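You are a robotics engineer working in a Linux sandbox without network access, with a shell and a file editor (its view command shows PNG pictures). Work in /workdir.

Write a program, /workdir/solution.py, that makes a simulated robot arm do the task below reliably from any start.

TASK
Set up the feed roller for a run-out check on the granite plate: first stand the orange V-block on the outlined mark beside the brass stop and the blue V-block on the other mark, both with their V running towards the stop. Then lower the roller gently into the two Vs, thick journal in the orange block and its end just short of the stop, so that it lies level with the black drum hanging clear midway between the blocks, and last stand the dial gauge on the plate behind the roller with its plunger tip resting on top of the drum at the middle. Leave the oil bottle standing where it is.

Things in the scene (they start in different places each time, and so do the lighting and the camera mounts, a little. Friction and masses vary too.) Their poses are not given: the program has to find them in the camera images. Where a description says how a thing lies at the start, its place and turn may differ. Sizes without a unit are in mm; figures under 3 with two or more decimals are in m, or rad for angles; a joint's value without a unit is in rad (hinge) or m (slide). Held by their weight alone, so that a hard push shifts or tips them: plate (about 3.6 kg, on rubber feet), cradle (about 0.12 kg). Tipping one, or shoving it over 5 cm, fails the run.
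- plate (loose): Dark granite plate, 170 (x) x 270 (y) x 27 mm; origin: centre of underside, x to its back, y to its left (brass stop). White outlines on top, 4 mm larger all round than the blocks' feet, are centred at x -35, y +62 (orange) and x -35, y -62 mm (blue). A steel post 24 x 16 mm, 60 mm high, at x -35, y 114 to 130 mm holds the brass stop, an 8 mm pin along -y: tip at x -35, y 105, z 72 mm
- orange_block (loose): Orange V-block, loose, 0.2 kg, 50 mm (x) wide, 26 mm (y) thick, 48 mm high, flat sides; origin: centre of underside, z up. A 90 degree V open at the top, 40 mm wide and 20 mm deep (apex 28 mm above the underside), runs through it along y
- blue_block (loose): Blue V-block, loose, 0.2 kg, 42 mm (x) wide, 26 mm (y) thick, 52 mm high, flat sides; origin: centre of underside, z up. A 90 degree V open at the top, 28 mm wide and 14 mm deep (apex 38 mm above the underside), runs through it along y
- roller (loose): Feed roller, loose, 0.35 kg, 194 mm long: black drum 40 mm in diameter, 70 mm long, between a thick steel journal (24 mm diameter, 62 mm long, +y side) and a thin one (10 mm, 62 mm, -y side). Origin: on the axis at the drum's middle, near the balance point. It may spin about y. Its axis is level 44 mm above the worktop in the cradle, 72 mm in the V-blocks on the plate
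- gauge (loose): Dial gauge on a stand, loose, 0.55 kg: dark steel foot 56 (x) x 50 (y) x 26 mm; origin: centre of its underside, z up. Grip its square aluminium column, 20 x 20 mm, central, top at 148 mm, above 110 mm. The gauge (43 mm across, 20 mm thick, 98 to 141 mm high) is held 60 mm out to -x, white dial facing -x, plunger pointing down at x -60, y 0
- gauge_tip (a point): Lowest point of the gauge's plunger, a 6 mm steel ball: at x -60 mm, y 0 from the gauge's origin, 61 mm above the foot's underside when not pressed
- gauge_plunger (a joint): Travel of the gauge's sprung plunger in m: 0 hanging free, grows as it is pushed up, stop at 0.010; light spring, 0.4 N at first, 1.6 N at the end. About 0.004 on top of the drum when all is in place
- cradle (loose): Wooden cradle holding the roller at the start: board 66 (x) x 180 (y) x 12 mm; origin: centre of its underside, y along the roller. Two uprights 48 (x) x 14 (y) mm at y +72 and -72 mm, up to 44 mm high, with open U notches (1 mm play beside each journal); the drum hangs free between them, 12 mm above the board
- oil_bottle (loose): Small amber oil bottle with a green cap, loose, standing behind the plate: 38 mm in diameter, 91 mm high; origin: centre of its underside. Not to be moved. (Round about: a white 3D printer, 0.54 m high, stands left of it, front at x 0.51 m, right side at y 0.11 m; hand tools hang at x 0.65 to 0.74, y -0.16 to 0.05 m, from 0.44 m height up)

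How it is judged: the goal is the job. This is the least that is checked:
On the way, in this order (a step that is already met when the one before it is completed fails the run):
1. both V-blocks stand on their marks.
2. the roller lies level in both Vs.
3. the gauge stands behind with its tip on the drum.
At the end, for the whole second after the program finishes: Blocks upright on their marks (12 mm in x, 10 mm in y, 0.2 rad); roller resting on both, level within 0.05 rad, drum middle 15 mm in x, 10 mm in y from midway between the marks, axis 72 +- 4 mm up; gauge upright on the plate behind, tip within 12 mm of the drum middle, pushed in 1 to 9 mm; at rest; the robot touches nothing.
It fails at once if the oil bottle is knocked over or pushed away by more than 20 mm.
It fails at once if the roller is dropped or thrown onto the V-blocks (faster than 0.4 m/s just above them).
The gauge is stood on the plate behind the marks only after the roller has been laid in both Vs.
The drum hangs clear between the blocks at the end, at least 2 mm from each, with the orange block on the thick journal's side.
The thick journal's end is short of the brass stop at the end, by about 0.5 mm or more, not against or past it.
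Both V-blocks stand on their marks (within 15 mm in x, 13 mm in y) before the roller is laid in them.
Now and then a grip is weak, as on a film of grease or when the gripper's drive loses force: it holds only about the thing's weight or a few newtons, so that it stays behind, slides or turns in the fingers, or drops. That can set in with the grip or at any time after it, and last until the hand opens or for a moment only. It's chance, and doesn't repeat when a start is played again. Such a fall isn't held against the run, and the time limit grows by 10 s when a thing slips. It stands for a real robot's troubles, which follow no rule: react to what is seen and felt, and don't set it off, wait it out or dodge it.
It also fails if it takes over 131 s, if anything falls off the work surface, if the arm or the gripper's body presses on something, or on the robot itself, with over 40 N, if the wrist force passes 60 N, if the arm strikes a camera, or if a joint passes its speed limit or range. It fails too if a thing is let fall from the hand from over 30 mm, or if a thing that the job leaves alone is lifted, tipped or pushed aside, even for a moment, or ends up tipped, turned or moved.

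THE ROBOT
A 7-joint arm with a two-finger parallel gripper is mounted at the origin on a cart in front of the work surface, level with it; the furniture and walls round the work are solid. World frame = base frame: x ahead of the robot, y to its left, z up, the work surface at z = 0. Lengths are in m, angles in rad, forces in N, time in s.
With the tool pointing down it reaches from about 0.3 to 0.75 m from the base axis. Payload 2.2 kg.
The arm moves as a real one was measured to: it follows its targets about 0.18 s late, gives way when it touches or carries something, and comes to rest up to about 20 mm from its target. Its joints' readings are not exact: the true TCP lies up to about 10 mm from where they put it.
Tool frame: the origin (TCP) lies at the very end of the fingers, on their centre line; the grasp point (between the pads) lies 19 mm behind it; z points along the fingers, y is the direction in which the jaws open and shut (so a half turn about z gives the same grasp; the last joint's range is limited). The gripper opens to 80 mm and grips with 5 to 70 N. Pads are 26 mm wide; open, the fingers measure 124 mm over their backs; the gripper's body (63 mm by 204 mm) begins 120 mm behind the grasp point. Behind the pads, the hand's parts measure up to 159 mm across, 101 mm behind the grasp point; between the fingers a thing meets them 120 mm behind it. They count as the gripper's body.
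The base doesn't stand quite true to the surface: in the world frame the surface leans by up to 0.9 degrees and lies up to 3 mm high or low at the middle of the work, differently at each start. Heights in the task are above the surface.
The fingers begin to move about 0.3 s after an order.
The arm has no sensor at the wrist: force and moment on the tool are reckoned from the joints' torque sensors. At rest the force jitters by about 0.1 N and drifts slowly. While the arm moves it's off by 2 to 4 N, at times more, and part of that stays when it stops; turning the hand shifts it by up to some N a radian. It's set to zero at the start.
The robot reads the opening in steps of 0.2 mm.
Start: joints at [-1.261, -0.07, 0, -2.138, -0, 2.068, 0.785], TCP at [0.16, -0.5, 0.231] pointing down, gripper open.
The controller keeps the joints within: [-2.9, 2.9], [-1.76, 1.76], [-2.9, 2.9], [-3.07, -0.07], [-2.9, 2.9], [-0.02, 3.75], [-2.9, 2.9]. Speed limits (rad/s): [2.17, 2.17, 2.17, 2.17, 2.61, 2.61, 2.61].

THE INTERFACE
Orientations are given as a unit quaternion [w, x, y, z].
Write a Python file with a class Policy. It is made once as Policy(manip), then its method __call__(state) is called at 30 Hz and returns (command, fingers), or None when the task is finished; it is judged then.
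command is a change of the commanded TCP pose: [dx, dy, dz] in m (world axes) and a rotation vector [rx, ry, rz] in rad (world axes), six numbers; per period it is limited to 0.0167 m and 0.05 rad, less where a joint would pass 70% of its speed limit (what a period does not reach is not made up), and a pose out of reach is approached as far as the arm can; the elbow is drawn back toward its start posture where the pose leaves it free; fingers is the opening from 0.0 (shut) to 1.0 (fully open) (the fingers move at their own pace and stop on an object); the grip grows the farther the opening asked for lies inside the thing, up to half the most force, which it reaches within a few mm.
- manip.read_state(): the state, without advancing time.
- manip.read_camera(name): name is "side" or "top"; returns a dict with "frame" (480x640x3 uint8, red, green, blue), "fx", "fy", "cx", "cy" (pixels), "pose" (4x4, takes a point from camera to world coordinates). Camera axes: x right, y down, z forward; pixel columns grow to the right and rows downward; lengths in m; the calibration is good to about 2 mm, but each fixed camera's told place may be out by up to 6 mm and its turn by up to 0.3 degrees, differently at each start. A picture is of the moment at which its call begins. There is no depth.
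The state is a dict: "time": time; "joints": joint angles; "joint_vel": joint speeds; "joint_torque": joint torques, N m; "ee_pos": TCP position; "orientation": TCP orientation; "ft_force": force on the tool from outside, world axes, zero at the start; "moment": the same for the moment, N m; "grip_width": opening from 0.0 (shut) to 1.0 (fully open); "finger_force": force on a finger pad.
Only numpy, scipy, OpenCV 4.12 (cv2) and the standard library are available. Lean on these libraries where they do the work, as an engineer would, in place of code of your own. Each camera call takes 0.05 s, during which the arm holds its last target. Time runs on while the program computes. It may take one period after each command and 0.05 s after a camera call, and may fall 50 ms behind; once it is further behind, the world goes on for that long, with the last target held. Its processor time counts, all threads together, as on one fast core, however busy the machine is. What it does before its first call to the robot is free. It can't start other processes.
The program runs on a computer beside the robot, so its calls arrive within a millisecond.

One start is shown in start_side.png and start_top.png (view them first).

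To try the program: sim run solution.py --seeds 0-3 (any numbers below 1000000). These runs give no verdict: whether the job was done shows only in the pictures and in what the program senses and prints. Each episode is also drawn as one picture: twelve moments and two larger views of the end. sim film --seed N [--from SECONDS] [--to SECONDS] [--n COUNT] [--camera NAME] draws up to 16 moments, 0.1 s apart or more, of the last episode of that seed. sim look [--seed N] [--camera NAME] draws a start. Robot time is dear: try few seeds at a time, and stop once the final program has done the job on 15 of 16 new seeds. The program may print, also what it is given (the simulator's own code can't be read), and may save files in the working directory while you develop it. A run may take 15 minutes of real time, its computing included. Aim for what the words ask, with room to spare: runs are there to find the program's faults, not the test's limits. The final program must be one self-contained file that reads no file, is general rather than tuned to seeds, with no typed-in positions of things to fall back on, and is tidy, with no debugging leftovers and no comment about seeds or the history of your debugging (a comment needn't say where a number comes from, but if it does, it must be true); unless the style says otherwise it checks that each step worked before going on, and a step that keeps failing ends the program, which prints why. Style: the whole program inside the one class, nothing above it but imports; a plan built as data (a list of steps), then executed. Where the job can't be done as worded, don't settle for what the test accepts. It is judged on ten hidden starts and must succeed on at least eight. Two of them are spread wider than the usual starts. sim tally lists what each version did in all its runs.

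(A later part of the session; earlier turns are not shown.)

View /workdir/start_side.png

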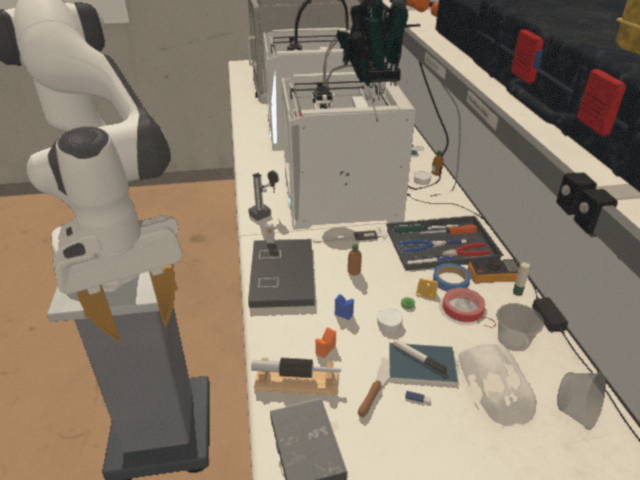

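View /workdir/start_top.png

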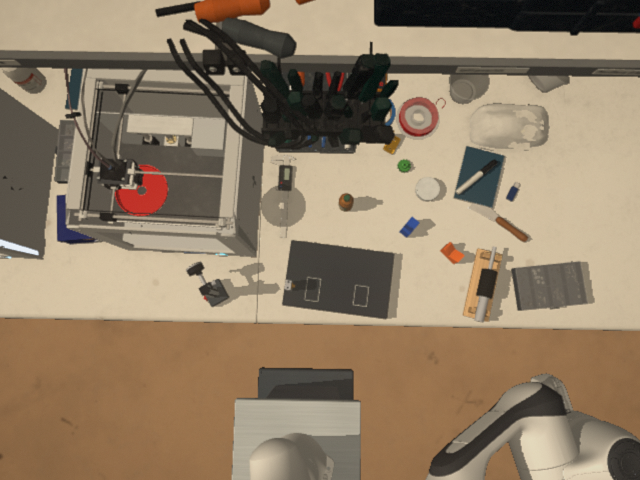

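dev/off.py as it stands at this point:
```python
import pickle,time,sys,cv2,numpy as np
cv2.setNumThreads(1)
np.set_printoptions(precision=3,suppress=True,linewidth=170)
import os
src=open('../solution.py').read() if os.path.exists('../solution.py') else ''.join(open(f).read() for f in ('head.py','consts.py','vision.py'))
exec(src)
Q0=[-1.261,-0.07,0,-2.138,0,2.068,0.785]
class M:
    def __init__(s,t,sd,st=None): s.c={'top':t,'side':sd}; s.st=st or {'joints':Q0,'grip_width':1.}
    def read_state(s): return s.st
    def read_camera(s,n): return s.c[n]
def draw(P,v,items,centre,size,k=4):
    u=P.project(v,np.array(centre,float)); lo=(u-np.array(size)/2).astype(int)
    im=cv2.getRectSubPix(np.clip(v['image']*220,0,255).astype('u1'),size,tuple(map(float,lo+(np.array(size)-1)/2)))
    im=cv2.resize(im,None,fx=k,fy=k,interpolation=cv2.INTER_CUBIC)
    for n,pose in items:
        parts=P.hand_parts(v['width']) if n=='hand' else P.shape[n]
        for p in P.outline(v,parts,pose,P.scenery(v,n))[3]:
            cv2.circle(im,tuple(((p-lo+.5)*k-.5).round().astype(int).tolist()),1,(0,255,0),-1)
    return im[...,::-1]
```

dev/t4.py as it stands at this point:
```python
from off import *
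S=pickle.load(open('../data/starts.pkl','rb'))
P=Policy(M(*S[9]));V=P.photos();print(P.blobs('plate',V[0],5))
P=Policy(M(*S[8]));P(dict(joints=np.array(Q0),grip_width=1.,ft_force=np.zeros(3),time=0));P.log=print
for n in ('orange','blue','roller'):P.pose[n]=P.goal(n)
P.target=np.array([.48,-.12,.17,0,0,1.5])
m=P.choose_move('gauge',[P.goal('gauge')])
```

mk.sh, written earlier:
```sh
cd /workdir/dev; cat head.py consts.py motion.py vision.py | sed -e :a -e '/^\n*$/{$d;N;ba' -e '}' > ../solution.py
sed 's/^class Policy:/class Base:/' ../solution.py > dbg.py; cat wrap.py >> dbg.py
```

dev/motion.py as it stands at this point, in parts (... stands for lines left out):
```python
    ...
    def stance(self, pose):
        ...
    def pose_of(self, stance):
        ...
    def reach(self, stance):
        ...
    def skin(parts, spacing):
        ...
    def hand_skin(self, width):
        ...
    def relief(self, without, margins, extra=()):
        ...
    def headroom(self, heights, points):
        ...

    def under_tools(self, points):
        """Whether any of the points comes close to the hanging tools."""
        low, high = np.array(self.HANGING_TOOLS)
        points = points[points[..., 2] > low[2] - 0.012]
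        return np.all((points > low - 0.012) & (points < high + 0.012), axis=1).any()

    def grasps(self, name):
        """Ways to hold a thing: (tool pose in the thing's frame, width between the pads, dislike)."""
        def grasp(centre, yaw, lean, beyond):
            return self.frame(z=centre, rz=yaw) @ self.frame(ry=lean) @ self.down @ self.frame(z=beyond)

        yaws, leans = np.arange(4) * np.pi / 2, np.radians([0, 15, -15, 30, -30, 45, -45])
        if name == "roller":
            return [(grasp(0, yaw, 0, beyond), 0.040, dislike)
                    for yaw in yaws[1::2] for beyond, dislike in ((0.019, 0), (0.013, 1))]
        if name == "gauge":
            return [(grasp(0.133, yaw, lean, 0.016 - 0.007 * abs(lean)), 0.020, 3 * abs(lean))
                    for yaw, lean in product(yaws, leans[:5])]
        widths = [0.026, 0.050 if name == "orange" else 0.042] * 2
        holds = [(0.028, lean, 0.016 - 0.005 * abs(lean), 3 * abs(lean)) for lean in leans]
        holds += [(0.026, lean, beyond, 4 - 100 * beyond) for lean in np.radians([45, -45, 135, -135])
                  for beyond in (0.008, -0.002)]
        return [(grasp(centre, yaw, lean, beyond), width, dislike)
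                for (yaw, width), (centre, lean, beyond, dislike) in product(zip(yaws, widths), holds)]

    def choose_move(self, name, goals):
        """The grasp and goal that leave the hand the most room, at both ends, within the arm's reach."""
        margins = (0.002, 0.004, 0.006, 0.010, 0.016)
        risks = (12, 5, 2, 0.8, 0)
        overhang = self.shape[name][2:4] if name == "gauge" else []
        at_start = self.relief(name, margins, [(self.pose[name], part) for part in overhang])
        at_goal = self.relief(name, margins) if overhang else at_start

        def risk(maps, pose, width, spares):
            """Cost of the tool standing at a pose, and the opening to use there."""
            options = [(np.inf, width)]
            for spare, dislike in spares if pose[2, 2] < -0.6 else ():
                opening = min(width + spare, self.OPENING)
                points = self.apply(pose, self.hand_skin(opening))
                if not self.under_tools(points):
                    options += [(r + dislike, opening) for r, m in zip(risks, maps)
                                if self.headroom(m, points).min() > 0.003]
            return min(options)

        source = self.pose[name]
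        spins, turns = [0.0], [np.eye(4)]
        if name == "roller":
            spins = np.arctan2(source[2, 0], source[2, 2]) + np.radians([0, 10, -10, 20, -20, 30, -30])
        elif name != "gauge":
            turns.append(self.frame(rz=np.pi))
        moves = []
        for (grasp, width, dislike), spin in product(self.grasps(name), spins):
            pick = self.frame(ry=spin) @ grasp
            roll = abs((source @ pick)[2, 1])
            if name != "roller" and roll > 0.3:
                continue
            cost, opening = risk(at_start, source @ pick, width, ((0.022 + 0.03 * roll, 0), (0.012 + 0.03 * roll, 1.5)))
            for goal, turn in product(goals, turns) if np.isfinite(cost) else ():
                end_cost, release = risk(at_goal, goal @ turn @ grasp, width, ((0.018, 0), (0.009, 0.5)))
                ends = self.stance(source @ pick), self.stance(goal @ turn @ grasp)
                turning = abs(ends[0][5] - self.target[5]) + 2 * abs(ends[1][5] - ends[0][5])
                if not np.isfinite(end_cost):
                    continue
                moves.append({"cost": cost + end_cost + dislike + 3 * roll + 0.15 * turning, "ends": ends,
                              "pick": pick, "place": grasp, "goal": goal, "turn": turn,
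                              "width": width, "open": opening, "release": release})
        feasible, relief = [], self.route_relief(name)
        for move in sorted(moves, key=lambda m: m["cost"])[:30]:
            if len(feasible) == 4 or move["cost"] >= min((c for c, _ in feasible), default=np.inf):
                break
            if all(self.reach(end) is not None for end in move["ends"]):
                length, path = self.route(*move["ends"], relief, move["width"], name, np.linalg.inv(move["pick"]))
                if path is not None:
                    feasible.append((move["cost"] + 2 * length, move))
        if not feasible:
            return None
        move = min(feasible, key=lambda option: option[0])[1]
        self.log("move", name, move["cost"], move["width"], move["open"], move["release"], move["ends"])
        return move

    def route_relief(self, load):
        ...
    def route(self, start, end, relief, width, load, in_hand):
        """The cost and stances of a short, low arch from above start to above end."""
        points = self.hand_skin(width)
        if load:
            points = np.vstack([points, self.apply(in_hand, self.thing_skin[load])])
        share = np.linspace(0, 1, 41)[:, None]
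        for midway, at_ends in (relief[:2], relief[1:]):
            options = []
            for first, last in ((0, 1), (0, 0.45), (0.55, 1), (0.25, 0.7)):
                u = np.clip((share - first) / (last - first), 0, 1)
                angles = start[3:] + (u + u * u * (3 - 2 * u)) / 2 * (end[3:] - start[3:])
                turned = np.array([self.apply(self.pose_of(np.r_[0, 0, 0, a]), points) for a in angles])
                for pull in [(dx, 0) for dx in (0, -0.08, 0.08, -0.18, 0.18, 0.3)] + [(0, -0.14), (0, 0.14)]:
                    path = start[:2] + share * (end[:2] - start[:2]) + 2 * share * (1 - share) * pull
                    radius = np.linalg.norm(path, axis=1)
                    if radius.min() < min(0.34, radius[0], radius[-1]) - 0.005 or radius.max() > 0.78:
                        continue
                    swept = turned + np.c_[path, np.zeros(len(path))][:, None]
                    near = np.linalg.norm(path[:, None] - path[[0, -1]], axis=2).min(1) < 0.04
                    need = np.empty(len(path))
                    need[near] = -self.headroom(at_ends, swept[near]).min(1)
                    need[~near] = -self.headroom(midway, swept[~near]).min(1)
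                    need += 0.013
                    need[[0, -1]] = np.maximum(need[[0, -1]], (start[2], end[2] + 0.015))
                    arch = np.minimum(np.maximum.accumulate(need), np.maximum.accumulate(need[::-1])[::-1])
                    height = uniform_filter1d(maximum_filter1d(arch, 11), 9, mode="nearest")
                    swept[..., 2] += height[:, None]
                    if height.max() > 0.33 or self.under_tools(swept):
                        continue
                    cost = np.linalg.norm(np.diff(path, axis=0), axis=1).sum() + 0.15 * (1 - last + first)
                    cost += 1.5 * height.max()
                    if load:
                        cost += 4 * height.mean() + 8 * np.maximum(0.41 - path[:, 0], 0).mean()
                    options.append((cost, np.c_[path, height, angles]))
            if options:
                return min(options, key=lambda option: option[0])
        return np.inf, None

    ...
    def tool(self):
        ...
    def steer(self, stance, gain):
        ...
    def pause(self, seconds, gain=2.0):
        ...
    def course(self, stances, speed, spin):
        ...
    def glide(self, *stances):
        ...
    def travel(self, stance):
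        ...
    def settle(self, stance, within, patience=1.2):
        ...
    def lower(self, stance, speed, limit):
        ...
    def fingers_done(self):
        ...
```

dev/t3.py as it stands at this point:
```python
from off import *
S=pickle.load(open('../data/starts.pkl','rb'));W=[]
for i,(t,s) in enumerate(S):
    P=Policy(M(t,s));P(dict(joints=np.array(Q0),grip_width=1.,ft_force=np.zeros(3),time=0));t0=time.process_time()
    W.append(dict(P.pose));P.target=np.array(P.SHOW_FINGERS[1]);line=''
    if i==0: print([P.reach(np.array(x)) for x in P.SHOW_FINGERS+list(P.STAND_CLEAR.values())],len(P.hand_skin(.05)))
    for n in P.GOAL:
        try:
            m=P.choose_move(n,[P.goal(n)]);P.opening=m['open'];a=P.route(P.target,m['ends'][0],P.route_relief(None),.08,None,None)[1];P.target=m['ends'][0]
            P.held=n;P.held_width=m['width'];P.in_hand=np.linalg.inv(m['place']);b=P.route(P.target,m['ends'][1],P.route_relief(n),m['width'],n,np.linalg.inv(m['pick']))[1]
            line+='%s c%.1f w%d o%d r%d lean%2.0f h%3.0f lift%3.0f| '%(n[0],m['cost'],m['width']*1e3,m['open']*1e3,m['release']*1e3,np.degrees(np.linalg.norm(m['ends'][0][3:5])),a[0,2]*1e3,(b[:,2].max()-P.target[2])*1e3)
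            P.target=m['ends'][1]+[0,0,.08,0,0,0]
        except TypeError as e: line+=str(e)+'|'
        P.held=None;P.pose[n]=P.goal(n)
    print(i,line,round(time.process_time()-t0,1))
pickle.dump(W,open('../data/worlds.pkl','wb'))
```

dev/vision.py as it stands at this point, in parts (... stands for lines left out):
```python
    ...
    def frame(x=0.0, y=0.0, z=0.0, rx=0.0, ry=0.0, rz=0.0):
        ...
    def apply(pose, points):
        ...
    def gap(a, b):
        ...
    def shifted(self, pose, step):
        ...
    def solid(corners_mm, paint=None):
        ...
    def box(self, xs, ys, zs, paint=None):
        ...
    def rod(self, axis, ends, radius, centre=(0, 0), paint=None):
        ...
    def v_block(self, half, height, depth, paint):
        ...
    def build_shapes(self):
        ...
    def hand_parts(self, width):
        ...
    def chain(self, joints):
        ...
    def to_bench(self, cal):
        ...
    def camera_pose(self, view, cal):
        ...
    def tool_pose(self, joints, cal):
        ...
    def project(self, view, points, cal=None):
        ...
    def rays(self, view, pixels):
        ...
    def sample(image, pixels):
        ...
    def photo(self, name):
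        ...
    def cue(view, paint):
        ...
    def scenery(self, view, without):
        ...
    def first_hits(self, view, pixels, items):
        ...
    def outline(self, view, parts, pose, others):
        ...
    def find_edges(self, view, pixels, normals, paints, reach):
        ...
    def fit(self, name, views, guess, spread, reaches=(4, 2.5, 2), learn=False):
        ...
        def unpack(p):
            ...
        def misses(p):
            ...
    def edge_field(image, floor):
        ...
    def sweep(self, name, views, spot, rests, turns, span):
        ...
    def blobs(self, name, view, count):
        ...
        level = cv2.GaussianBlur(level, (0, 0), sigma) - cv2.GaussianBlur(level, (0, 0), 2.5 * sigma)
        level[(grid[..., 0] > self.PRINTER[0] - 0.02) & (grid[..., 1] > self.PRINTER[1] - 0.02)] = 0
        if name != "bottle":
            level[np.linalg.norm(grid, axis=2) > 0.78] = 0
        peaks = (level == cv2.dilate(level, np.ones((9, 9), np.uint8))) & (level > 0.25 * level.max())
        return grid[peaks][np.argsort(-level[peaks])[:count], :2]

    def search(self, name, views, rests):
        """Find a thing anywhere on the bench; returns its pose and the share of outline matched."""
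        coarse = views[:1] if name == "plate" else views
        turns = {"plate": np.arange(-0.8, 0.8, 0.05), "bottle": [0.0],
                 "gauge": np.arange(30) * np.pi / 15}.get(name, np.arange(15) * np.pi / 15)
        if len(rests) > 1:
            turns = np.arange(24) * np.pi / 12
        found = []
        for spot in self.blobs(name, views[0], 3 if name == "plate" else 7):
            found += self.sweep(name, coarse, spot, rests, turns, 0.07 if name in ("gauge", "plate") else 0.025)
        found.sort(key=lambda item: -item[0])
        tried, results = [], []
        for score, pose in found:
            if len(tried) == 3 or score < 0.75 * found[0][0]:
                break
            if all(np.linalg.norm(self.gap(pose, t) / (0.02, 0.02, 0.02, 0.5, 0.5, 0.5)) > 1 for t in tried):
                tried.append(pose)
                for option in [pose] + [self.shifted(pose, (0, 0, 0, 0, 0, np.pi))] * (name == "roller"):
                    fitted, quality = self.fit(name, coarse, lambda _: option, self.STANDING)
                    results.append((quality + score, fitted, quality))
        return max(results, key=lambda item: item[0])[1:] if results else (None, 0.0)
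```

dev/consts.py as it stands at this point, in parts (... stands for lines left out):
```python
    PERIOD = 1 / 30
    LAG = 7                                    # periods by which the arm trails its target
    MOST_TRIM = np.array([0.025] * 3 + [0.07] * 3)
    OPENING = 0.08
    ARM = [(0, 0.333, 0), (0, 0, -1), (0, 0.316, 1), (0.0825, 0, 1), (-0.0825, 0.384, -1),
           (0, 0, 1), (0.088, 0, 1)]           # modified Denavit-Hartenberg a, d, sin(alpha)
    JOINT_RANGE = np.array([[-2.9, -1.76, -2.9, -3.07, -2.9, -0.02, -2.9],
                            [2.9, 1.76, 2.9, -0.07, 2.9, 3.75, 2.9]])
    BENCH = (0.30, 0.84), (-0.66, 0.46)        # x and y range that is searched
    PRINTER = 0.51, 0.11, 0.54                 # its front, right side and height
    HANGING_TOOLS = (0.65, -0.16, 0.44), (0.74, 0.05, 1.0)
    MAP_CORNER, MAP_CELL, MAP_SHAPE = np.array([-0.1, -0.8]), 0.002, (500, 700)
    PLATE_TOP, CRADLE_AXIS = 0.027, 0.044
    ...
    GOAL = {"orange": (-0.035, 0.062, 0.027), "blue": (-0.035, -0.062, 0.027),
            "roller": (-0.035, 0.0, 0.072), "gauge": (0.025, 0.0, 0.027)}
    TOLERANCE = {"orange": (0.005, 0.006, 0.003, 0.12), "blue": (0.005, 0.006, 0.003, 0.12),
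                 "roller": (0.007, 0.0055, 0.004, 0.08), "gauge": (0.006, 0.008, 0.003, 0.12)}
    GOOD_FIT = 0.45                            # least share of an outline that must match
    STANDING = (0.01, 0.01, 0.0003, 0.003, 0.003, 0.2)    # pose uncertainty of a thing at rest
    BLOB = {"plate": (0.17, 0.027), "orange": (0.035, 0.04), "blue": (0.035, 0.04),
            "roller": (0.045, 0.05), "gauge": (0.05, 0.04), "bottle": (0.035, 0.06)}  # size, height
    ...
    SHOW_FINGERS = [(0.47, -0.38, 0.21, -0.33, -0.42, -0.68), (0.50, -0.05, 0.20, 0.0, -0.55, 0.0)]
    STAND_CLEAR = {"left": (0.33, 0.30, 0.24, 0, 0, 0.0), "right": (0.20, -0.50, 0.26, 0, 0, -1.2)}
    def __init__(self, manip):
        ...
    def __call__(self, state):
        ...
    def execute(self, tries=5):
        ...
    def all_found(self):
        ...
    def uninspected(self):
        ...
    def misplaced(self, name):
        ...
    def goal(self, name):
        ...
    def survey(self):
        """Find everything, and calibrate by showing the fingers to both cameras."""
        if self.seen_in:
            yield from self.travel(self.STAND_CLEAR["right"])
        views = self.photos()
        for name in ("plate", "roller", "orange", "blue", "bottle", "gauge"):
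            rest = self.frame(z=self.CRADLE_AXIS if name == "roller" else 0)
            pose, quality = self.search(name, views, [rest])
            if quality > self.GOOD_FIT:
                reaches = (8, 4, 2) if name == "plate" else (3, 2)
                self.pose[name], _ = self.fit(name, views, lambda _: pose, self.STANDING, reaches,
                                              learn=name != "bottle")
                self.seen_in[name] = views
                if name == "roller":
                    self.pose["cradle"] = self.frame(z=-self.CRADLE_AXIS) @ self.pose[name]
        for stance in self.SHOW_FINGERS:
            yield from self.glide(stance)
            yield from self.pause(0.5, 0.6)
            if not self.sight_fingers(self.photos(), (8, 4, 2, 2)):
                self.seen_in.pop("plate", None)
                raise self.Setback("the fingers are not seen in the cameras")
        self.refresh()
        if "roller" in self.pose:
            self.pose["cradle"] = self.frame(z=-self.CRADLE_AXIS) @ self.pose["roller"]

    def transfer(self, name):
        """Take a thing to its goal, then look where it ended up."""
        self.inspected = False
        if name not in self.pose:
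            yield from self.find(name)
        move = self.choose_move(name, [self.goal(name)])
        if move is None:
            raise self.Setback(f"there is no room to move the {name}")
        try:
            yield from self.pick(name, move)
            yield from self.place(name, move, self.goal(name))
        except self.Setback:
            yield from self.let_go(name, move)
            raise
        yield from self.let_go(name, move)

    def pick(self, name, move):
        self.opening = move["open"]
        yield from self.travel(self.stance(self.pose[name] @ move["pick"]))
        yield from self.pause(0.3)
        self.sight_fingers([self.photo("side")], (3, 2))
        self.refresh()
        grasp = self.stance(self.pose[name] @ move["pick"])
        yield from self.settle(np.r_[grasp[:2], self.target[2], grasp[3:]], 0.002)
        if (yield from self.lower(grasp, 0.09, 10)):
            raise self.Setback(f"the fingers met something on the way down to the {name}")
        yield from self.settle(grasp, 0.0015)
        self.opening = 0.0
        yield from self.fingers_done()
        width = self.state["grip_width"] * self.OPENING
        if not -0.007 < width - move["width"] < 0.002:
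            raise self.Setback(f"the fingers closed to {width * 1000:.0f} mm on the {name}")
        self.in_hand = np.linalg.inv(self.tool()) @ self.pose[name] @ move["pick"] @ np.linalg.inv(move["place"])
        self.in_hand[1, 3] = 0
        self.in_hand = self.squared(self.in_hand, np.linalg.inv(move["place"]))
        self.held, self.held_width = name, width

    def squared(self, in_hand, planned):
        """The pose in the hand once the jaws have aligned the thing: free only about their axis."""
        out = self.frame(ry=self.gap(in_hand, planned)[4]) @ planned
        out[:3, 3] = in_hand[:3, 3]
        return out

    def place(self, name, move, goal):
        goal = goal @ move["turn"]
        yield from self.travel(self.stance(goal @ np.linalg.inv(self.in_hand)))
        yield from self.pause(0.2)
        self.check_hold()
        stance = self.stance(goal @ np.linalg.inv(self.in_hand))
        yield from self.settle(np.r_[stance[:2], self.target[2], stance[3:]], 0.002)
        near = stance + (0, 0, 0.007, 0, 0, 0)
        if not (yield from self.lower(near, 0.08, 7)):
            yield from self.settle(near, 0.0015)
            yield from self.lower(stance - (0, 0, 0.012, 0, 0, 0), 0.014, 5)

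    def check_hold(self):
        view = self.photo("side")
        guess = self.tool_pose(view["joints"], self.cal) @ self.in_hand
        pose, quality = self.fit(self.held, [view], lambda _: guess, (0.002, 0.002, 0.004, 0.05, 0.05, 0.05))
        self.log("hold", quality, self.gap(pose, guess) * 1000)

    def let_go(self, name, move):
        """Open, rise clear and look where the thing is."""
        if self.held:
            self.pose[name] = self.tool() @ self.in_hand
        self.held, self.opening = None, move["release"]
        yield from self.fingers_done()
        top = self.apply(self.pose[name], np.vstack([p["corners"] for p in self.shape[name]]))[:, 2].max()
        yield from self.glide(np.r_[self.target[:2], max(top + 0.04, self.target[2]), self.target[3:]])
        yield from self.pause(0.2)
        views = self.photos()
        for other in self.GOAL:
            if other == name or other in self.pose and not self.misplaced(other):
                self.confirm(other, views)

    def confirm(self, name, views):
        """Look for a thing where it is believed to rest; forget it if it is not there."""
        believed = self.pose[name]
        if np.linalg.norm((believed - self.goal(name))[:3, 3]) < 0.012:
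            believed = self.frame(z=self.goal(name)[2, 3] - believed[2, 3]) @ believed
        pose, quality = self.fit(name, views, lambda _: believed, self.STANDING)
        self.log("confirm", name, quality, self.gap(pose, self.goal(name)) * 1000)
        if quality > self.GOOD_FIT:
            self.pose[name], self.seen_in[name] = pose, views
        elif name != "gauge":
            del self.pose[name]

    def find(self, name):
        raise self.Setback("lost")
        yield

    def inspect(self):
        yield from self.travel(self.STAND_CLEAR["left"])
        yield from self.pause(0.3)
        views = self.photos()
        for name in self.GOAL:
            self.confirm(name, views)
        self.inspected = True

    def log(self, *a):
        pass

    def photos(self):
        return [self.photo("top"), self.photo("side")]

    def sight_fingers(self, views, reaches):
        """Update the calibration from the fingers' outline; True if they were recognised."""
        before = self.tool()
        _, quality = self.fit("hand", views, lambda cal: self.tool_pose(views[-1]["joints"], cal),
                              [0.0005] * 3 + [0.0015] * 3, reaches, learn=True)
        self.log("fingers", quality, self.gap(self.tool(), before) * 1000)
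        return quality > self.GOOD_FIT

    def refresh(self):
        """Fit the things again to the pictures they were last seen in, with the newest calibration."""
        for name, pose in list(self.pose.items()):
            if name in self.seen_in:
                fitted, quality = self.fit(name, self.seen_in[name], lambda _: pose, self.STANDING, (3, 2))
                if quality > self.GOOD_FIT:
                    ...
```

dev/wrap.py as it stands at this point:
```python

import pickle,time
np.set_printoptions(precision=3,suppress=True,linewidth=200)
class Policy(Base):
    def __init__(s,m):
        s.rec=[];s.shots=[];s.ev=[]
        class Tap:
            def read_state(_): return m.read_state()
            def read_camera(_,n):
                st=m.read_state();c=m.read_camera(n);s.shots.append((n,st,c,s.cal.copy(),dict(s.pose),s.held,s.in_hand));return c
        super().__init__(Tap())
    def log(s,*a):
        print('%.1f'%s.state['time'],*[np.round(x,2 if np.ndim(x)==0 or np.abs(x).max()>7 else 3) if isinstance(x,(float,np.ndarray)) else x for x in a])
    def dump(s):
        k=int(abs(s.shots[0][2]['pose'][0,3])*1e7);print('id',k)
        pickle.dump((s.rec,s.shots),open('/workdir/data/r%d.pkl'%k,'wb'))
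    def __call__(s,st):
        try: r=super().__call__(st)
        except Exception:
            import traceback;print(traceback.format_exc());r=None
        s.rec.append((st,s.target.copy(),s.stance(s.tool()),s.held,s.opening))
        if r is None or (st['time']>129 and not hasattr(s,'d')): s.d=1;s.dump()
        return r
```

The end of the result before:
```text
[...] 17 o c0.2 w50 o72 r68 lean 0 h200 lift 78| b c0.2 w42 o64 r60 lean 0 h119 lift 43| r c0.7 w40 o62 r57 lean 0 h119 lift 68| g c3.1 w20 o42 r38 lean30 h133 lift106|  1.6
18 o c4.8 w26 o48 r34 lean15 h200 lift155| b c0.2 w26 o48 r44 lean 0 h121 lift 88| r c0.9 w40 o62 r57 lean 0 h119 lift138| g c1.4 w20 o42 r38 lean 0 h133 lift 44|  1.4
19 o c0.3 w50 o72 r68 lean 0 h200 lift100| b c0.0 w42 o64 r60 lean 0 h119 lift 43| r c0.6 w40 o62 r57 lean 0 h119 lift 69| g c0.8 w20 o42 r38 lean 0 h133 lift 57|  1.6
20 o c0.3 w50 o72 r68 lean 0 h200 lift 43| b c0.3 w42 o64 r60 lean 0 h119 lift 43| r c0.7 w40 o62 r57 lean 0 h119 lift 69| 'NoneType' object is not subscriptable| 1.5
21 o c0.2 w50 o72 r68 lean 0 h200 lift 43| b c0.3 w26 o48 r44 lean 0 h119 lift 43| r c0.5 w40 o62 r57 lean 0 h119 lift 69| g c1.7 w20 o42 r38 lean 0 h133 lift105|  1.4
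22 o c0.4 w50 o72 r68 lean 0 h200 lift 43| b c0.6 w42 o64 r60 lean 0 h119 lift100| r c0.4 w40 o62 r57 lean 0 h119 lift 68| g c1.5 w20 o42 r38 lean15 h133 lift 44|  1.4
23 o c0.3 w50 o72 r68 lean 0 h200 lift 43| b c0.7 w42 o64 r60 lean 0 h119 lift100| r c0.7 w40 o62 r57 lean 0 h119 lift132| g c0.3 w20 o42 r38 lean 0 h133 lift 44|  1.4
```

```bash
cd /workdir/dev; python3 - <<'E'
s=open('motion.py').read()
s=s.replace('''        holds = [(0.028, lean, 0.016 - 0.005 * abs(lean), 3 * abs(lean)) for lean in leans]
''','''        holds = [(centre, lean, 0.016 - 0.005 * abs(lean), 4 * abs(lean) + dislike)
                 for lean in leans for centre, dislike in ((0.028, 0), (0.035, 0.7))]
''').replace("4 - 100 * beyond","7 - 100 * beyond")
open('motion.py','w').write(s)
E
sh mk.sh; cat > t4.py <<'E'
from off import *
W=pickle.load(open('../data/worlds.pkl','rb'))
for i in (8,20):
    P=Policy(None);P.pose=dict(W[i]);P.posture=np.array(Q0);P.log=print
    for n in ('orange','blue','roller'):P.pose[n]=P.goal(n)
    P.target=np.array([.48,-.12,.17,0,0,1.5])
    r0=P.reach;ro=P.route
    def r(e): j=r0(e);print(' reach',e,j);return j
    def rr(*a): o=ro(*a);print(' route',o[0]);return o
    P.reach=r;P.route=rr
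    m=P.choose_move('gauge',[P.goal('gauge')]);print(P.pose['gauge'][:2,3],P.goal('gauge')[:2,3])
E
python3 t4.py
```

```text
 reach [ 0.457  0.254  0.119 -0.025 -0.258  3.058] [ 0.552 -0.045  0.    -2.501 -0.329  2.641 -1.446]
 reach [ 0.544 -0.122  0.146 -0.261 -0.022  1.657] [-0.116  0.089  0.    -2.203 -0.352  2.314 -0.752]
 route inf
 reach [ 0.457  0.254  0.119 -0.025 -0.258 -0.084] [ 0.552 -0.045  0.    -2.501 -0.329  2.641  1.696]
 reach [ 0.544 -0.122  0.146 -0.261 -0.022 -1.484] [-0.116  0.089  0.    -2.203 -0.352  2.314  2.39 ]
 route inf
 reach [ 0.453  0.255  0.117 -0.003  0.003  3.058] [ 0.512  0.066  0.    -2.29  -0.002  2.352 -1.759]
 reach [ 0.544 -0.119  0.144 -0.     0.     1.657] [-0.215  0.121  0.    -2.139 -0.     2.259 -1.087]
 route inf
 reach [ 0.453  0.255  0.117 -0.003  0.003 -0.084] [ 0.512  0.066  0.    -2.29  -0.002  2.352  1.383]
 reach [ 0.544 -0.119  0.144 -0.     0.    -1.484] [-0.215  0.121  0.    -2.139 -0.     2.259  2.055]
 route inf
[0.453 0.254] [ 0.544 -0.119]
 reach [0.408 0.212 0.117 0.002 0.001 0.375] [ 0.477 -0.099 -0.    -2.496  0.004  2.396  0.884]
 reach [ 0.569 -0.112  0.144 -0.002  0.002 -1.688] [-0.193  0.186  0.    -2.05  -0.003  2.235  2.282]
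 route inf
 reach [ 0.412  0.213  0.119  0.098 -0.242  0.375] [ 0.481 -0.241  0.001 -2.75  -0.069  2.769  0.953]
 reach [ 0.569 -0.116  0.146 -0.262  0.032 -1.688] [-0.09   0.193  0.001 -2.049 -0.331  2.206  2.586]
 route inf
 reach [0.408 0.212 0.117 0.002 0.001 3.517] [ 0.477 -0.099 -0.    -2.496  0.004  2.396 -2.257]
 reach [ 0.569 -0.112  0.144 -0.002  0.002  1.454] [-0.193  0.186  0.    -2.05  -0.003  2.235 -0.86 ]
 route inf
 reach [ 0.412  0.213  0.119  0.098 -0.242  3.516] [ 0.481 -0.241  0.001 -2.75  -0.069  2.769 -2.188]
 reach [ 0.569 -0.116  0.146 -0.262  0.032  1.454] [-0.09   0.193  0.001 -2.049 -0.331  2.206 -0.556]
 route inf
[0.408 0.212] [ 0.569 -0.112]
```

```bash
cd /workdir/dev; cat > ed.py <<'E'
def sub(s,a,b):
    assert a in s,a
    return s.replace(a,b)
def between(s,a,b,new):
    i=s.index(a);j=s.index(b,i);return s[:i]+new+s[j:]
E
python3 - <<'E'
from ed import *
s=open('motion.py').read()
s=between(s,'        low, high = np.array(self.HANGING_TOOLS)','    def grasps','''        low, high = np.array(self.HANGING_TOOLS)
        points = points[points[..., 2] > low[2] - 0.006]
        return np.all((points > low - 0.012) & (points < high + 0.012), axis=1).any()

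''')
s=sub(s,"need += 0.013","need += 0.012")
s=sub(s,"def choose_move(self, name, goals):","def choose_move(self, name, source, goals):")
s=sub(s,"        source = self.pose[name]\n","");s=sub(s,"[(self.pose[name], part) for part in overhang]","[(source, part) for part in overhang]")
open('motion.py','w').write(s)

s=open('vision.py').read()
s=between(s,'    def search(','        found.sort','''    def rests(self, name, spot):
        """The ways a thing can come to rest at a spot, on the bench or on the plate."""
        x, y, _ = np.abs(self.apply(np.linalg.inv(self.pose["plate"]), np.r_[spot, 0]))
        inside = min(0.085 - x, 0.135 - y)
        floors = [0.0] * int(inside < 0.02) + [self.PLATE_TOP] * int(inside > -0.02)
        if name == "roller":
            return [self.frame(z=floor + axis) for floor in floors for axis in (0.020, self.CRADLE_AXIS)]
        ways = [np.eye(4)]
        if name != "gauge":
            half, _, height = self.shape[name][1]["corners"].max(0)
            ways += [self.frame(y=height / 2, z=0.013, rx=np.pi / 2), self.frame(x=-height / 2, z=half, ry=np.pi / 2),
                     self.frame(z=height, rx=np.pi)]
        return [self.frame(z=floor) @ way for floor in floors for way in ways]

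    def search(self, name, views, rest=None):
        """Find a thing anywhere on the bench, resting as given or else in any way.
        Returns its pose and the share of its outline that matched."""
        coarse = views[:1] if name == "plate" else views
        turns = {"plate": np.arange(-0.8, 0.8, 0.05), "bottle": [0.0],
                 "roller": np.arange(15) * np.pi / 15}.get(name, np.arange(30) * np.pi / 15)
        found = []
        for spot in self.blobs(name, views[0], 7 if name in ("roller", "gauge", "bottle") else 3):
            rests = self.rests(name, spot) if rest is None else [rest]
            found += self.sweep(name, coarse, spot, rests, turns, 0.07 if name in ("gauge", "plate") else 0.025)
''')
s=sub(s,"if len(tried) == 3 or","if len(tried) == (8 if rest is None else 3) or")
s=sub(s,"(0.02, 0.02, 0.02, 0.5, 0.5, 0.5)","(0.02, 0.02, 0.01, 0.5, 0.5, 0.5)")
open('vision.py','w').write(s)

s=open('consts.py').read()
s=sub(s,"self.search(name, views, [rest])","self.search(name, views, rest)")
s=between(s,'    def transfer(','    def log(','''    def transfer(self, name):
        """Take a thing to its goal, by way of a regrip if no single grip will do."""
        self.inspected = False
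        if any(other not in self.pose for other in self.GOAL):
            yield from self.look_around()
            if name not in self.pose:
                raise self.Setback(f"the {name} is nowhere to be seen")
            return
        move = self.choose_move(name, self.pose[name], [self.goal(name)])
        if move is None:
            raise self.Setback(f"there is no room to move the {name}")
        yield from self.carry(name, move)

    def carry(self, name, move):
        """Pick a thing up, set it down, and look where it ended up."""
        try:
            yield from self.pick(name, move)
            yield from self.place(name, move)
        except self.Setback:
            if self.held:
                del self.pose[name]
            yield from self.let_go(name, move["open"])
            raise
        yield from self.let_go(name, move["release"])

    def pick(self, name, move):
        self.opening = move["open"]
        yield from self.travel(self.stance(self.pose[name] @ move["pick"]))
        yield from self.pause(0.3)
        self.sight_fingers([self.photo("side")], (3, 2))
        self.refresh()
        grasp = self.stance(self.pose[name] @ move["pick"])
        yield from self.settle(np.r_[grasp[:2], self.target[2], grasp[3:]], 0.002)
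        if (yield from self.lower(grasp, 0.09, 10)):
            raise self.Setback(f"the fingers met something on the way down to the {name}")
        yield from self.settle(grasp, 0.0015)
        self.opening = 0.0
        yield from self.fingers_done()
        width = self.state["grip_width"] * self.OPENING
        self.log("grip", width * 1000, self.state["finger_force"])
        if not -0.007 < width - move["width"] < 0.002:
            raise self.Setback(f"the fingers closed to {width * 1000:.0f} mm on the {name}")
        # The jaws centre and square the thing; any other error of the tool stays in the grip.
        error = self.gap(np.linalg.inv(self.tool()) @ self.pose[name] @ move["pick"], np.eye(4))
        self.in_hand = self.frame(*error * (1, 0, 1, 0, 1, 0)) @ np.linalg.inv(move["place"])
        self.held, self.held_width = name, width

    def place(self, name, move):
        goal = move["goal"] @ move["turn"]
        yield from self.travel(self.stance(goal @ np.linalg.inv(self.in_hand)))
        yield from self.pause(0.2)
        self.check_hold()
        stance = self.stance(goal @ np.linalg.inv(self.in_hand))
        yield from self.settle(np.r_[stance[:2], self.target[2], stance[3:]], 0.002)
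        near = stance + (0, 0, 0.007, 0, 0, 0)
        if not (yield from self.lower(near, 0.08, 7)):
            yield from self.settle(near, 0.0015)
            yield from self.lower(stance - (0, 0, 0.012, 0, 0, 0), 0.02, 5)
        self.pose[name], self.held = goal, None

    def check_hold(self):
        view = self.photo("side")
        guess = self.tool_pose(view["joints"], self.cal) @ self.in_hand
        pose, quality = self.fit(self.held, [view], lambda _: guess, (0.002, 0.002, 0.004, 0.05, 0.05, 0.05))
        self.log("hold", quality, self.gap(pose, guess) * 1000)

    def let_go(self, name, opening):
        """Open, rise clear, and look whether things stand where they are believed to."""
        self.held, self.opening = None, opening
        yield from self.fingers_done()
        clear = 0.2
        if name in self.pose:
            clear = self.apply(self.pose[name], self.thing_skin[name])[:, 2].max() + 0.04
        yield from self.glide(np.r_[self.target[:2], max(clear, self.target[2]), self.target[3:]])
        yield from self.pause(0.2)
        views = self.photos()
        for other in list(self.pose):
            if other == name or other in self.GOAL and not self.misplaced(other):
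                self.confirm(other, views)

    def confirm(self, name, views):
        """Look for a thing where it is believed to rest; forget it if it is not there."""
        believed = self.pose[name]
        pose, quality = self.fit(name, views, lambda _: believed, self.STANDING)
        self.log("confirm", name, quality, self.gap(pose, self.goal(name)) * 1000)
        if quality > self.GOOD_FIT:
            self.pose[name], self.seen_in[name] = pose, views
        elif name != "gauge":
            del self.pose[name]

    def look_around(self):
        """Stand clear on one side, then if need be on the other, and find what has gone missing."""
        for side in ("left", "right") if self.target[1] < 0.03 else ("right", "left"):
            yield from self.travel(self.STAND_CLEAR[side])
            yield from self.pause(0.2)
            views = self.photos()
            for name in self.GOAL:
                if name not in self.pose:
                    pose, quality = self.search(name, views)
                    self.log("search", name, quality, pose)
                    if quality > self.GOOD_FIT:
                        self.pose[name], self.seen_in[name] = pose, views
            if all(name in self.pose for name in self.GOAL):
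                return

    def inspect(self):
        yield from self.travel(self.STAND_CLEAR["left"])
        yield from self.pause(0.3)
        views = self.photos()
        for name in self.GOAL:
            self.confirm(name, views)
        self.inspected = True

''')
open('consts.py','w').write(s)
s=open('t3.py').read()
s=s.replace("choose_move(n,[","choose_move(n,P.pose[n],[");open('t3.py','w').write(s)
s=open('wrap.py').read()
s=sub(s,"        s.rec.append(","""        if s.held and s.rec and s.rec[-1][3] and (abs(st['finger_force']-s.rec[-1][0]['finger_force'])>3 or abs(st['grip_width']-s.rec[-1][0]['grip_width'])>.004): s.log('   FELT',st['grip_width']*80,st['finger_force'])
        s.rec.append(""");open('wrap.py','w').write(s)
E
sh mk.sh; OMP_NUM_THREADS=1 python3 t3.py | sed -n '5,6p;10p;20,22p'; cd ..; sim run dev/dbg.py --seeds 1-3 | grep -v route
```

```text
3 o c3.3 w26 o48 r34 lean 0 h200 lift 99| b c0.4 w42 o64 r60 lean 0 h126 lift 42| r c0.7 w40 o62 r57 lean 0 h119 lift137| g c0.8 w20 o42 r38 lean 0 h133 lift 43|  1.5
4 o c3.4 w26 o48 r34 lean 0 h200 lift 99| b c0.3 w26 o48 r44 lean 0 h126 lift 42| r c0.5 w40 o62 r57 lean 0 h119 lift 68| g c1.8 w20 o42 r38 lean 0 h133 lift 43|  1.5
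8 o c0.4 w50 o72 r68 lean 0 h200 lift 42| b c0.4 w42 o64 r60 lean 0 h119 lift 42| r c0.7 w40 o62 r57 lean 0 h119 lift 67| g c2.2 w20 o42 r38 lean15 h133 lift105|  1.4
18 o c4.5 w26 o48 r34 lean 0 h200 lift153| b c0.2 w26 o48 r44 lean 0 h126 lift 87| r c0.4 w40 o62 r57 lean 0 h119 lift137| g c1.4 w20 o42 r38 lean 0 h133 lift 43|  1.4
19 o c0.3 w50 o72 r68 lean 0 h200 lift 99| b c0.0 w42 o64 r60 lean 0 h119 lift 42| r c0.6 w40 o62 r57 lean 0 h119 lift 68| g c0.8 w20 o42 r38 lean 0 h133 lift 56|  1.6
20 o c0.3 w50 o72 r68 lean 0 h200 lift 42| b c0.3 w42 o64 r60 lean 0 h119 lift 42| r c0.7 w40 o62 r57 lean 0 h119 lift 68| g c1.7 w20 o42 r38 lean 0 h133 lift104|  1.6
seed 1: ran (62.83 s, 2.99 s of it while the program computed)
  peaks (forces smoothed over 0.04 s; joint_speed as a share of its limit): {'wrist_N': 8.77, 'joint_speed': 0.58}
  printed:
    3.6 fingers 0.9 [-0.44  3.93 -6.03 12.33  3.27 -2.41]
    5.6 fingers 0.87 [-0.061  0.261 -0.068  3.314  0.032 -5.245]
    5.6 move orange 3.28 0.03 0.05 0.03 (array([ 0.408,  0.154,  0.019, -0.   ,  0.001,  0.273]), array([ 0.412, -0.023,  0.046, -0.008, -0.   ,  0.132]))
    7.8 fingers 0.94 [ 0.073  0.38   0.401  1.41   1.082 -0.587]
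    8.0 settle [-0.63  1.54  1.08 -7.03  0.23 -0.51]
    9.3 notouch -0.17 -0.58
    9.3 settle [-1.152 -0.688  0.161 -0.532 -5.054  0.03 ]
    10.1 grip 23.54 35.0
    12.2 hold 0.95 [  0.18   0.44   1.99   0.56 -14.03  -1.86]
    12.7 settle [ 1.055 -0.407  1.632 -2.372 -3.573  2.966]
    14.2 notouch 0.7 -2.01
    14.7 settle [-0.25   1.402 -0.393  5.884 -0.423 -3.363]
    15.5 touch 11.61
    17.0 confirm orange 0.95 [-0.111  0.314  0.194  3.461  0.692  5.829]
    17.0 move blue 0.38 0.04 0.06 0.06 (array([ 0.617, -0.248,  0.012,  0.   , -0.001,  0.741]), array([ 0.428, -0.146,  0.04 , -0.011, -0.001,  1.702]))
    19.1 fingers 0.71 [-0.615  0.776  1.099  2.838  0.769 -1.01 ]
    20.5 settle [-3.013  0.691 -0.545 -2.748  3.719  0.131]
    21.8 notouch 0.5 2.28
    22.6 settle [ 0.871 -0.32  -1.045 -0.341  1.244 -4.503]
    23.3 grip 39.98 35.0
    25.6 hold 0.89 [ -0.09   0.02  -0.14  -5.3    1.27 -27.8 ]
    25.9 settle [ 1.408  1.178 -0.532  1.383 -3.97   3.461]
    26.6 notouch 2.98 -0.45
    27.6 settle [ 1.432 -0.309  0.11   1.363  0.833 -0.644]
    28.5 touch 11.37
    30.1 confirm orange 0.96 [ -0.12   0.87   0.31   5.6    1.1  -14.41]
    30.1 confirm blue 0.98 [   1.26   -1.52   -0.15   -2.94   37.67 3103.66]
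    30.1 move roller 0.69 0.04 0.06 0.06 (array([ 0.504, -0.446,  0.024, -0.   ,  0.004,  0.03 ]), array([ 0.42 , -0.084,  0.053, -0.013, -0.001, -1.431]))
    33.2 fingers 0.86 [ 0.179 -0.209 -0.358 -0.785  0.125  0.124]
    33.6 settle [-1.52 -0.52  0.76 -6.31  7.89  1.7 ]
    35.0 notouch 0.74 -0.85
    36.0 settle [-0.685  0.814  0.936  0.116 -0.011  0.107]
    36.7 grip 36.99 34.99
    40.5 hold 0.8 [ -0.18   0.27   0.47 -18.87   0.67   1.41]
    40.9 settle [ 1.685  0.707 -0.592  5.872 -4.564  0.683]
    42.0 notouch -1.1 0.43
    42.6 settle [ 1.126 -0.501  0.288 -1.025  2.343  0.115]
    43.5 touch 12.22
    45.1 confirm roller 0.8 [ 0.065 -0.735 -0.017  1.329  0.295  2.35 ]
    45.1 confirm orange 0.92 [-0.116 -1.168  0.367  6.846  1.54   5.788]
    45.1 confirm blue 0.92 [   1.19   -1.58   -0.25   -3.14   39.41 3084.26]
    45.1 move gauge 0.8 0.02 0.04 0.04 (array([ 0.461, -0.328,  0.117,  0.007,  0.003,  1.368]), array([ 0.479, -0.074,  0.144, -0.014, -0.002,  0.141]))
    49.5 fingers 0.94 [ 0.008 -0.078 -0.017 -0.473  0.203 -0.255]
    49.8 settle [-1.394 -0.789  0.986 -1.246 -2.483  2.817]
    50.6 notouch 0.91 3.18
    50.7 settle [-1.11 -0.16 -0.51 -9.43 -6.97  1.95]
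    51.4 grip 17.75 35.0
    54.1 hold 0.6 [ -0.58   0.26   0.13   3.82 -18.65 -19.78]
    54.6 settle [ 1.051  0.896  1.287  3.311 -2.287 -3.052]
    55.3 notouch 3.0 0.1
    56.4 settle [ 1.144 -0.64   0.434 -1.518  2.549  0.538]
    57.4 touch 13.45
    59.0 confirm roller 0.72 [ 0.33  -0.745 -0.033  2.05   0.46  -1.104]
    59.0 confirm orange 1.0 [ 0.35 -1.15  0.41  7.65  1.9  19.09]
    59.0 confirm blue 0.98 [   1.19   -1.19   -0.31   -4.05   40.94 3105.54]
    59.0 confirm gauge 0.7 [-2.64  2.64 -0.02  1.19 -1.84 11.84]
    61.3 confirm orange 0.98 [ 0.44  1.07  0.39  7.39  1.63 -2.35]
    61.3 confirm blue 0.95 [   1.34   -2.6    -0.28   -4.69   40.97 3120.02]
    61.3 confirm roller 0.9 [-0.338  0.305 -0.073  2.166  0.562  5.647]
    61.3 confirm gauge 0.63 [-2.63  2.83 -0.02  1.96 -2.21 24.67]
    Done: the roller is set up for the run-out check.
    id 3723582
seed 2: ran (108.94 s, 5.24 s of it while the program computed)
  peaks (forces smoothed over 0.04 s; joint_speed as a share of its limit): {'wrist_N': 10.89, 'joint_speed': 0.68}
  printed:
    3.5 fingers 0.9 [ 0.93  2.84 -5.61 13.34 -1.61 -7.15]
    5.5 fingers 0.93 [-0.418  1.191 -0.118  2.617  0.738 -1.618]
    5.5 move orange 0.29 0.05 0.07 0.07 (array([ 0.418, -0.3  ,  0.012, -0.001,  0.   , -1.447]), array([ 0.451, -0.003,  0.039, -0.007,  0.   , -1.693]))
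    8.6 fingers 0.95 [-0.467  1.322  0.897  2.959 -0.271 -0.597]
    10.0 settle [ -0.23  -7.6    0.45  -1.6    0.7  -90.1 ]
    11.3 notouch 0.3 0.4
    12.5 settle [ -0.66  -5.78   0.43  -3.05   1.92 -89.9 ]
    13.2 grip 48.39 34.72
    15.8 hold 0.95 [ -1.1   -0.13  -1.24  13.32  22.13 -22.15]
    17.0 settle [ -0.87  -3.91  -0.21   5.64  -0.14 -93.8 ]
    17.7 notouch 4.64 -0.97
    19.0 settle [ -0.53  -3.85   0.18   5.53   3.58 -93.7 ]
    19.7 touch 13.65
    21.4 confirm orange 0.92 [-0.54  3.65  0.17  4.21 -0.3  47.91]
    21.4 move blue 0.06 0.04 0.06 0.06 (array([ 0.523, -0.281,  0.012, -0.   ,  0.   , -1.563]), array([ 0.434, -0.126,  0.04 , -0.011,  0.001, -1.693]))
    23.5 fingers 0.89 [ 0.175  0.376  0.343  0.859 -0.863  0.039]
    24.9 settle [ -0.76  -5.81   1.22  -1.06   0.5  -85.6 ]
    26.2 notouch 1.48 -0.86
    27.4 settle [ -0.02  -5.93   0.02  -0.23   0.01 -96.19]
    28.1 grip 40.54 34.6
    30.1 hold 1.0 [ -0.25  -0.14  -0.86  -4.53  -2.17 -59.9 ]
    31.4 settle [  0.25  -3.96   0.28   3.65  -1.08 -96.54]
    32.1 notouch 4.4 -0.24
    33.3 settle [ -0.48  -5.3    0.1    4.32   3.52 -99.63]
    34.3 touch 11.19
    35.9 confirm orange 0.97 [-0.44  3.29  0.25  6.84 -0.28 41.55]
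    35.9 confirm blue 1.0 [-0.45  1.77 -0.23  2.58  0.21 59.13]
    35.9 move roller 0.67 0.04 0.06 0.06 (array([ 0.485, -0.398,  0.024,  0.001,  0.004, -0.213]), array([ 0.441, -0.064,  0.053, -0.014,  0.   , -1.691]))
    38.6 fingers 1.0 [-0.171 -0.39  -0.088 -0.729  0.361  0.069]
    39.9 settle [  0.38  -4.12   0.12  -0.71   1.34 -99.94]
    41.2 notouch 0.55 0.5
    42.4 settle [   0.19   -8.81    0.01    0.03    0.76 -100.22]
    43.1 grip 37.37 34.21
    46.2 hold 0.77 [ -0.57  -0.1   -1.2  -20.96  -3.09 -64.52]
    47.5 settle [  0.15  -3.06  -0.14   9.95  -0.13 -83.08]
    48.7 notouch -0.68 1.4
    49.9 settle [ -1.01  -5.5    0.53   3.65   4.39 -86.42]
    50.9 touch 12.24
    52.6 confirm roller 0.76 [ 0.234  4.282 -0.13   1.884  0.365 -2.806]
    52.6 confirm orange 1.0 [-0.58  2.18  0.26  8.06 -0.16 34.34]
    52.6 confirm blue 0.97 [-0.29  0.75 -0.36  3.77  0.41 46.01]
    52.6 move gauge 1.18 0.02 0.04 0.04 (array([ 0.396,  0.179,  0.117, -0.001, -0.005, -0.124]), array([ 0.501, -0.07 ,  0.144, -0.015, -0.   ,  3.024]))
    55.4 fingers 0.74 [-0.186  0.259 -0.038 -0.101  0.585  0.756]
    56.7 settle [ -0.4   -3.68   0.24  -0.15   3.81 -99.63]
    58.0 notouch 0.85 1.33
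    59.2 settle [ -0.49  -4.12   0.54   1.94  -0.03 -99.04]
    59.9 grip 18.12 35.0
    65.2 hold 0.64 [ -1.24   0.72   0.82   6.61  -1.05 -20.76]
    66.5 settle [ -0.25  -3.49  -0.21   0.6  -26.91 -78.78]
    68.1 notouch 0.07 1.97
    69.3 settle [ -0.01  -4.01  -0.15  -0.11 -28.9  -79.84]
    70.2 touch 12.02
    71.7 confirm roller 0.84 [ 0.082  3.461 -0.271  2.962  0.641 -6.065]
    71.7 confirm orange 0.83 [  0.24  -5.65   0.23   8.67   0.49 156.35]
    71.7 confirm blue 1.0 [-0.5   0.11 -0.45  4.36  0.56 64.84]
    71.7 confirm gauge 0.61 [-6.09  3.21 -0.1   0.76  0.41 66.81]
    72 s: trying again to stand the orange block: it is off by [ 0.9 -5.6  0.1] mm and 0.16 rad.
    71.7 move orange 1.06 0.05 0.07 0.07 (array([ 0.45 , -0.009,  0.039, -0.007, -0.002,  1.605]), array([ 0.45 , -0.003,  0.038, -0.016, -0.001,  1.449]))
    74.4 fingers 0.94 [ 0.237  0.151  0.154  0.639 -0.046  0.496]
    75.7 settle [ -0.31  -6.24   0.25  -7.52   0.13 -99.19]
    77.6 notouch -0.04 0.24
    78.8 settle [ -0.39  -5.57   0.81  -5.46  -0.84 -98.43]
    79.5 grip 50.63 35.0
    81.1 hold 0.59 [ -1.29   0.43   2.62  -3.51  48.81 -81.99]
    82.4 settle [  -0.16   -4.16    0.37   -3.16   -0.41 -103.47]
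    84.0 notouch 0.39 2.47
    85.2 settle [  -0.43   -5.73    0.75   -7.75   -0.73 -100.33]
    86.2 touch 12.28
    87.8 confirm roller 0.31 [  2.81   0.28  -0.4    3.69   0.98 -72.83]
    87.8 confirm orange 0.0 [-0.259  0.074 -0.041  0.282  0.441  0.057]
    87.8 confirm blue 0.18 [ -2.25  -1.81  -0.53   4.61   0.41 -29.82]
    88 s: trying again to stand the orange block: the orange is out of sight.
    90.4 search orange 0.78 [[-0.974 -0.225  0.     0.451]
     [ 0.225 -0.974 -0.     0.013]
     [ 0.    -0.     1.     0.027]
     [ 0.     0.     0.     1.   ]]
    90.4 search blue 0.83 [[ 0.994 -0.    -0.107  0.434]
     [-0.107  0.    -0.994 -0.136]
     [ 0.     1.     0.     0.04 ]
     [ 0.     0.     0.     1.   ]]
    90.4 search roller 0.72 [[ 0.999  0.047  0.     0.432]
     [-0.047  0.999  0.    -0.095]
     [-0.    -0.     1.     0.047]
     [ 0.     0.     0.     1.   ]]
    90 s: trying again to stand the orange block: it is off by [-1.5 16.5  0.8] mm and 0.11 rad.
    90.4 move orange 3.03 0.05 0.07 0.07 (array([0.451, 0.013, 0.039, 0.   , 0.   , 1.344]), array([ 0.45 , -0.003,  0.038, -0.016, -0.001,  1.449]))
    94.7 fingers 0.97 [ 0.087  0.057  0.149  0.389  0.296 -0.369]
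    96.1 settle [  0.01  -7.03  -0.8   -7.5    0.84 -76.12]
    97.5 notouch 0.27 -0.26
    98.7 settle [  0.06  -4.04   0.05  -0.36   1.08 -83.01]
    99.5 grip 48.39 34.69
    100.8 hold 0.58 [ -0.28   0.06  -0.03   5.93  22.27 -35.88]
    102.0 settle [  0.51  -7.62  -0.3   -7.95   0.48 -75.43]
    102.9 touch 16.06
    104.4 confirm orange 0.0 [  -0.09    0.11   -0.05   -4.03   50.84 3141.09]
    104 s: trying again to stand the orange block: the orange is out of sight.
    107.0 search orange 0.86 [[-0.985 -0.     0.173  0.445]
     [ 0.173 -0.     0.985  0.006]
     [-0.     1.     0.     0.04 ]
     [ 0.     0.     0.     1.   ]]
    Giving up: cannot stand the orange block: it is off by [-5.8  8.2 13.6] mm and 1.55 rad.
    id 3370448
seed 3: ran (35.51 s, 3.12 s of it while the program computed)
  peaks (forces smoothed over 0.04 s; joint_speed as a share of its limit): {'wrist_N': 11.34, 'joint_speed': 0.69}
  printed:
    3.5 fingers 0.97 [ -0.52   0.11  -1.64   8.99  -3.42 -10.54]
    5.5 fingers 0.85 [-1.927  2.584 -0.871  1.804  3.33  -1.148]
    5.5 move orange 0.42 0.05 0.07 0.07 (array([ 0.621, -0.29 ,  0.012, -0.001, -0.001,  0.381]), array([ 0.443, -0.078,  0.039, -0.002, -0.001,  1.595]))
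    8.0 fingers 0.91 [-0.651  0.589  0.412  2.2    2.376 -1.554]
    9.3 settle [  2.28 -21.92  -6.35  -0.46  28.37   0.93]
    10.2 touch 29.08
    11.4 confirm orange 1.0 [ 181.61 -214.33  -26.56   -1.29    3.38 1922.2 ]
    11 s: trying again to stand the orange block: the fingers met something on the way down to the orange.
    11.4 move orange 0.37 0.05 0.07 0.07 (array([ 0.624, -0.292,  0.012, -0.001, -0.002,  0.376]), array([ 0.443, -0.078,  0.039, -0.003, -0.001,  1.595]))
    12.8 fingers 0.82 [-0.19   0.197  0.105  0.652  0.897 -0.709]
    14.2 settle [  2.31 -22.62  -8.14  -0.26  30.59   0.74]
    15.2 touch 24.98
    16.4 confirm orange 0.97 [ 185.54 -218.5   -26.52   -1.28    3.84 1906.56]
    16 s: trying again to stand the orange block: the fingers met something on the way down to the orange.
    16.4 move orange 0.38 0.05 0.07 0.07 (array([ 0.628, -0.296,  0.012, -0.001, -0.002,  0.36 ]), array([ 0.443, -0.078,  0.039, -0.004, -0.001,  1.595]))
    17.7 fingers 0.89 [-0.256  0.092  0.003  0.646  0.998 -0.014]
    19.1 settle [  2.48 -22.85  -9.36   0.03  32.95   0.61]
    20.0 touch 25.8
    21.2 confirm orange 0.97 [ 189.25 -221.65  -26.5    -1.66    3.93 1901.84]
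    21 s: trying again to stand the orange block: the fingers met something on the way down to the orange.
    21.2 move orange 0.38 0.05 0.07 0.07 (array([ 0.632, -0.299,  0.012, -0.001, -0.003,  0.356]), array([ 0.443, -0.078,  0.039, -0.004, -0.001,  1.595]))
    22.6 fingers 0.89 [-0.236  0.036 -0.014  0.478  0.91  -0.199]
    23.9 settle [  2.12 -22.49  -8.91  -0.13  32.56   2.04]
    25.0 notouch 25.08 8.51
    26.2 settle [ -0.78 -23.89 -24.     0.62  38.55   1.47]
    27.2 grip 20.36 35.0
    29.2 confirm orange 0.98 [ 198.32 -235.34  -26.5    -2.14    3.75 1891.07]
    29 s: trying again to stand the orange block: the fingers closed to 20 mm on the orange.
    29.2 move orange 0.38 0.05 0.07 0.07 (array([ 0.641, -0.313,  0.012, -0.001, -0.003,  0.345]), array([ 0.443, -0.078,  0.039, -0.004, -0.002,  1.595]))
    30.5 fingers 0.86 [-0.17   0.016 -0.003  0.37   0.591 -0.083]
    31.9 settle [  1.51 -22.38 -10.47   0.1   40.78   5.13]
    32.9 touch 26.21
    34.1 confirm orange 0.95 [ 201.69 -238.92  -26.49   -2.53    3.62 1894.82]
    Giving up: cannot stand the orange block: the fingers met something on the way down to the orange.
    id 3345703
seed 1 drawn, picture: /workdir/pics/film_29_1.png
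seed 2 drawn, picture: /workdir/pics/film_29_2.png
seed 3 drawn, picture: /workdir/pics/film_29_3.png
3 run
```

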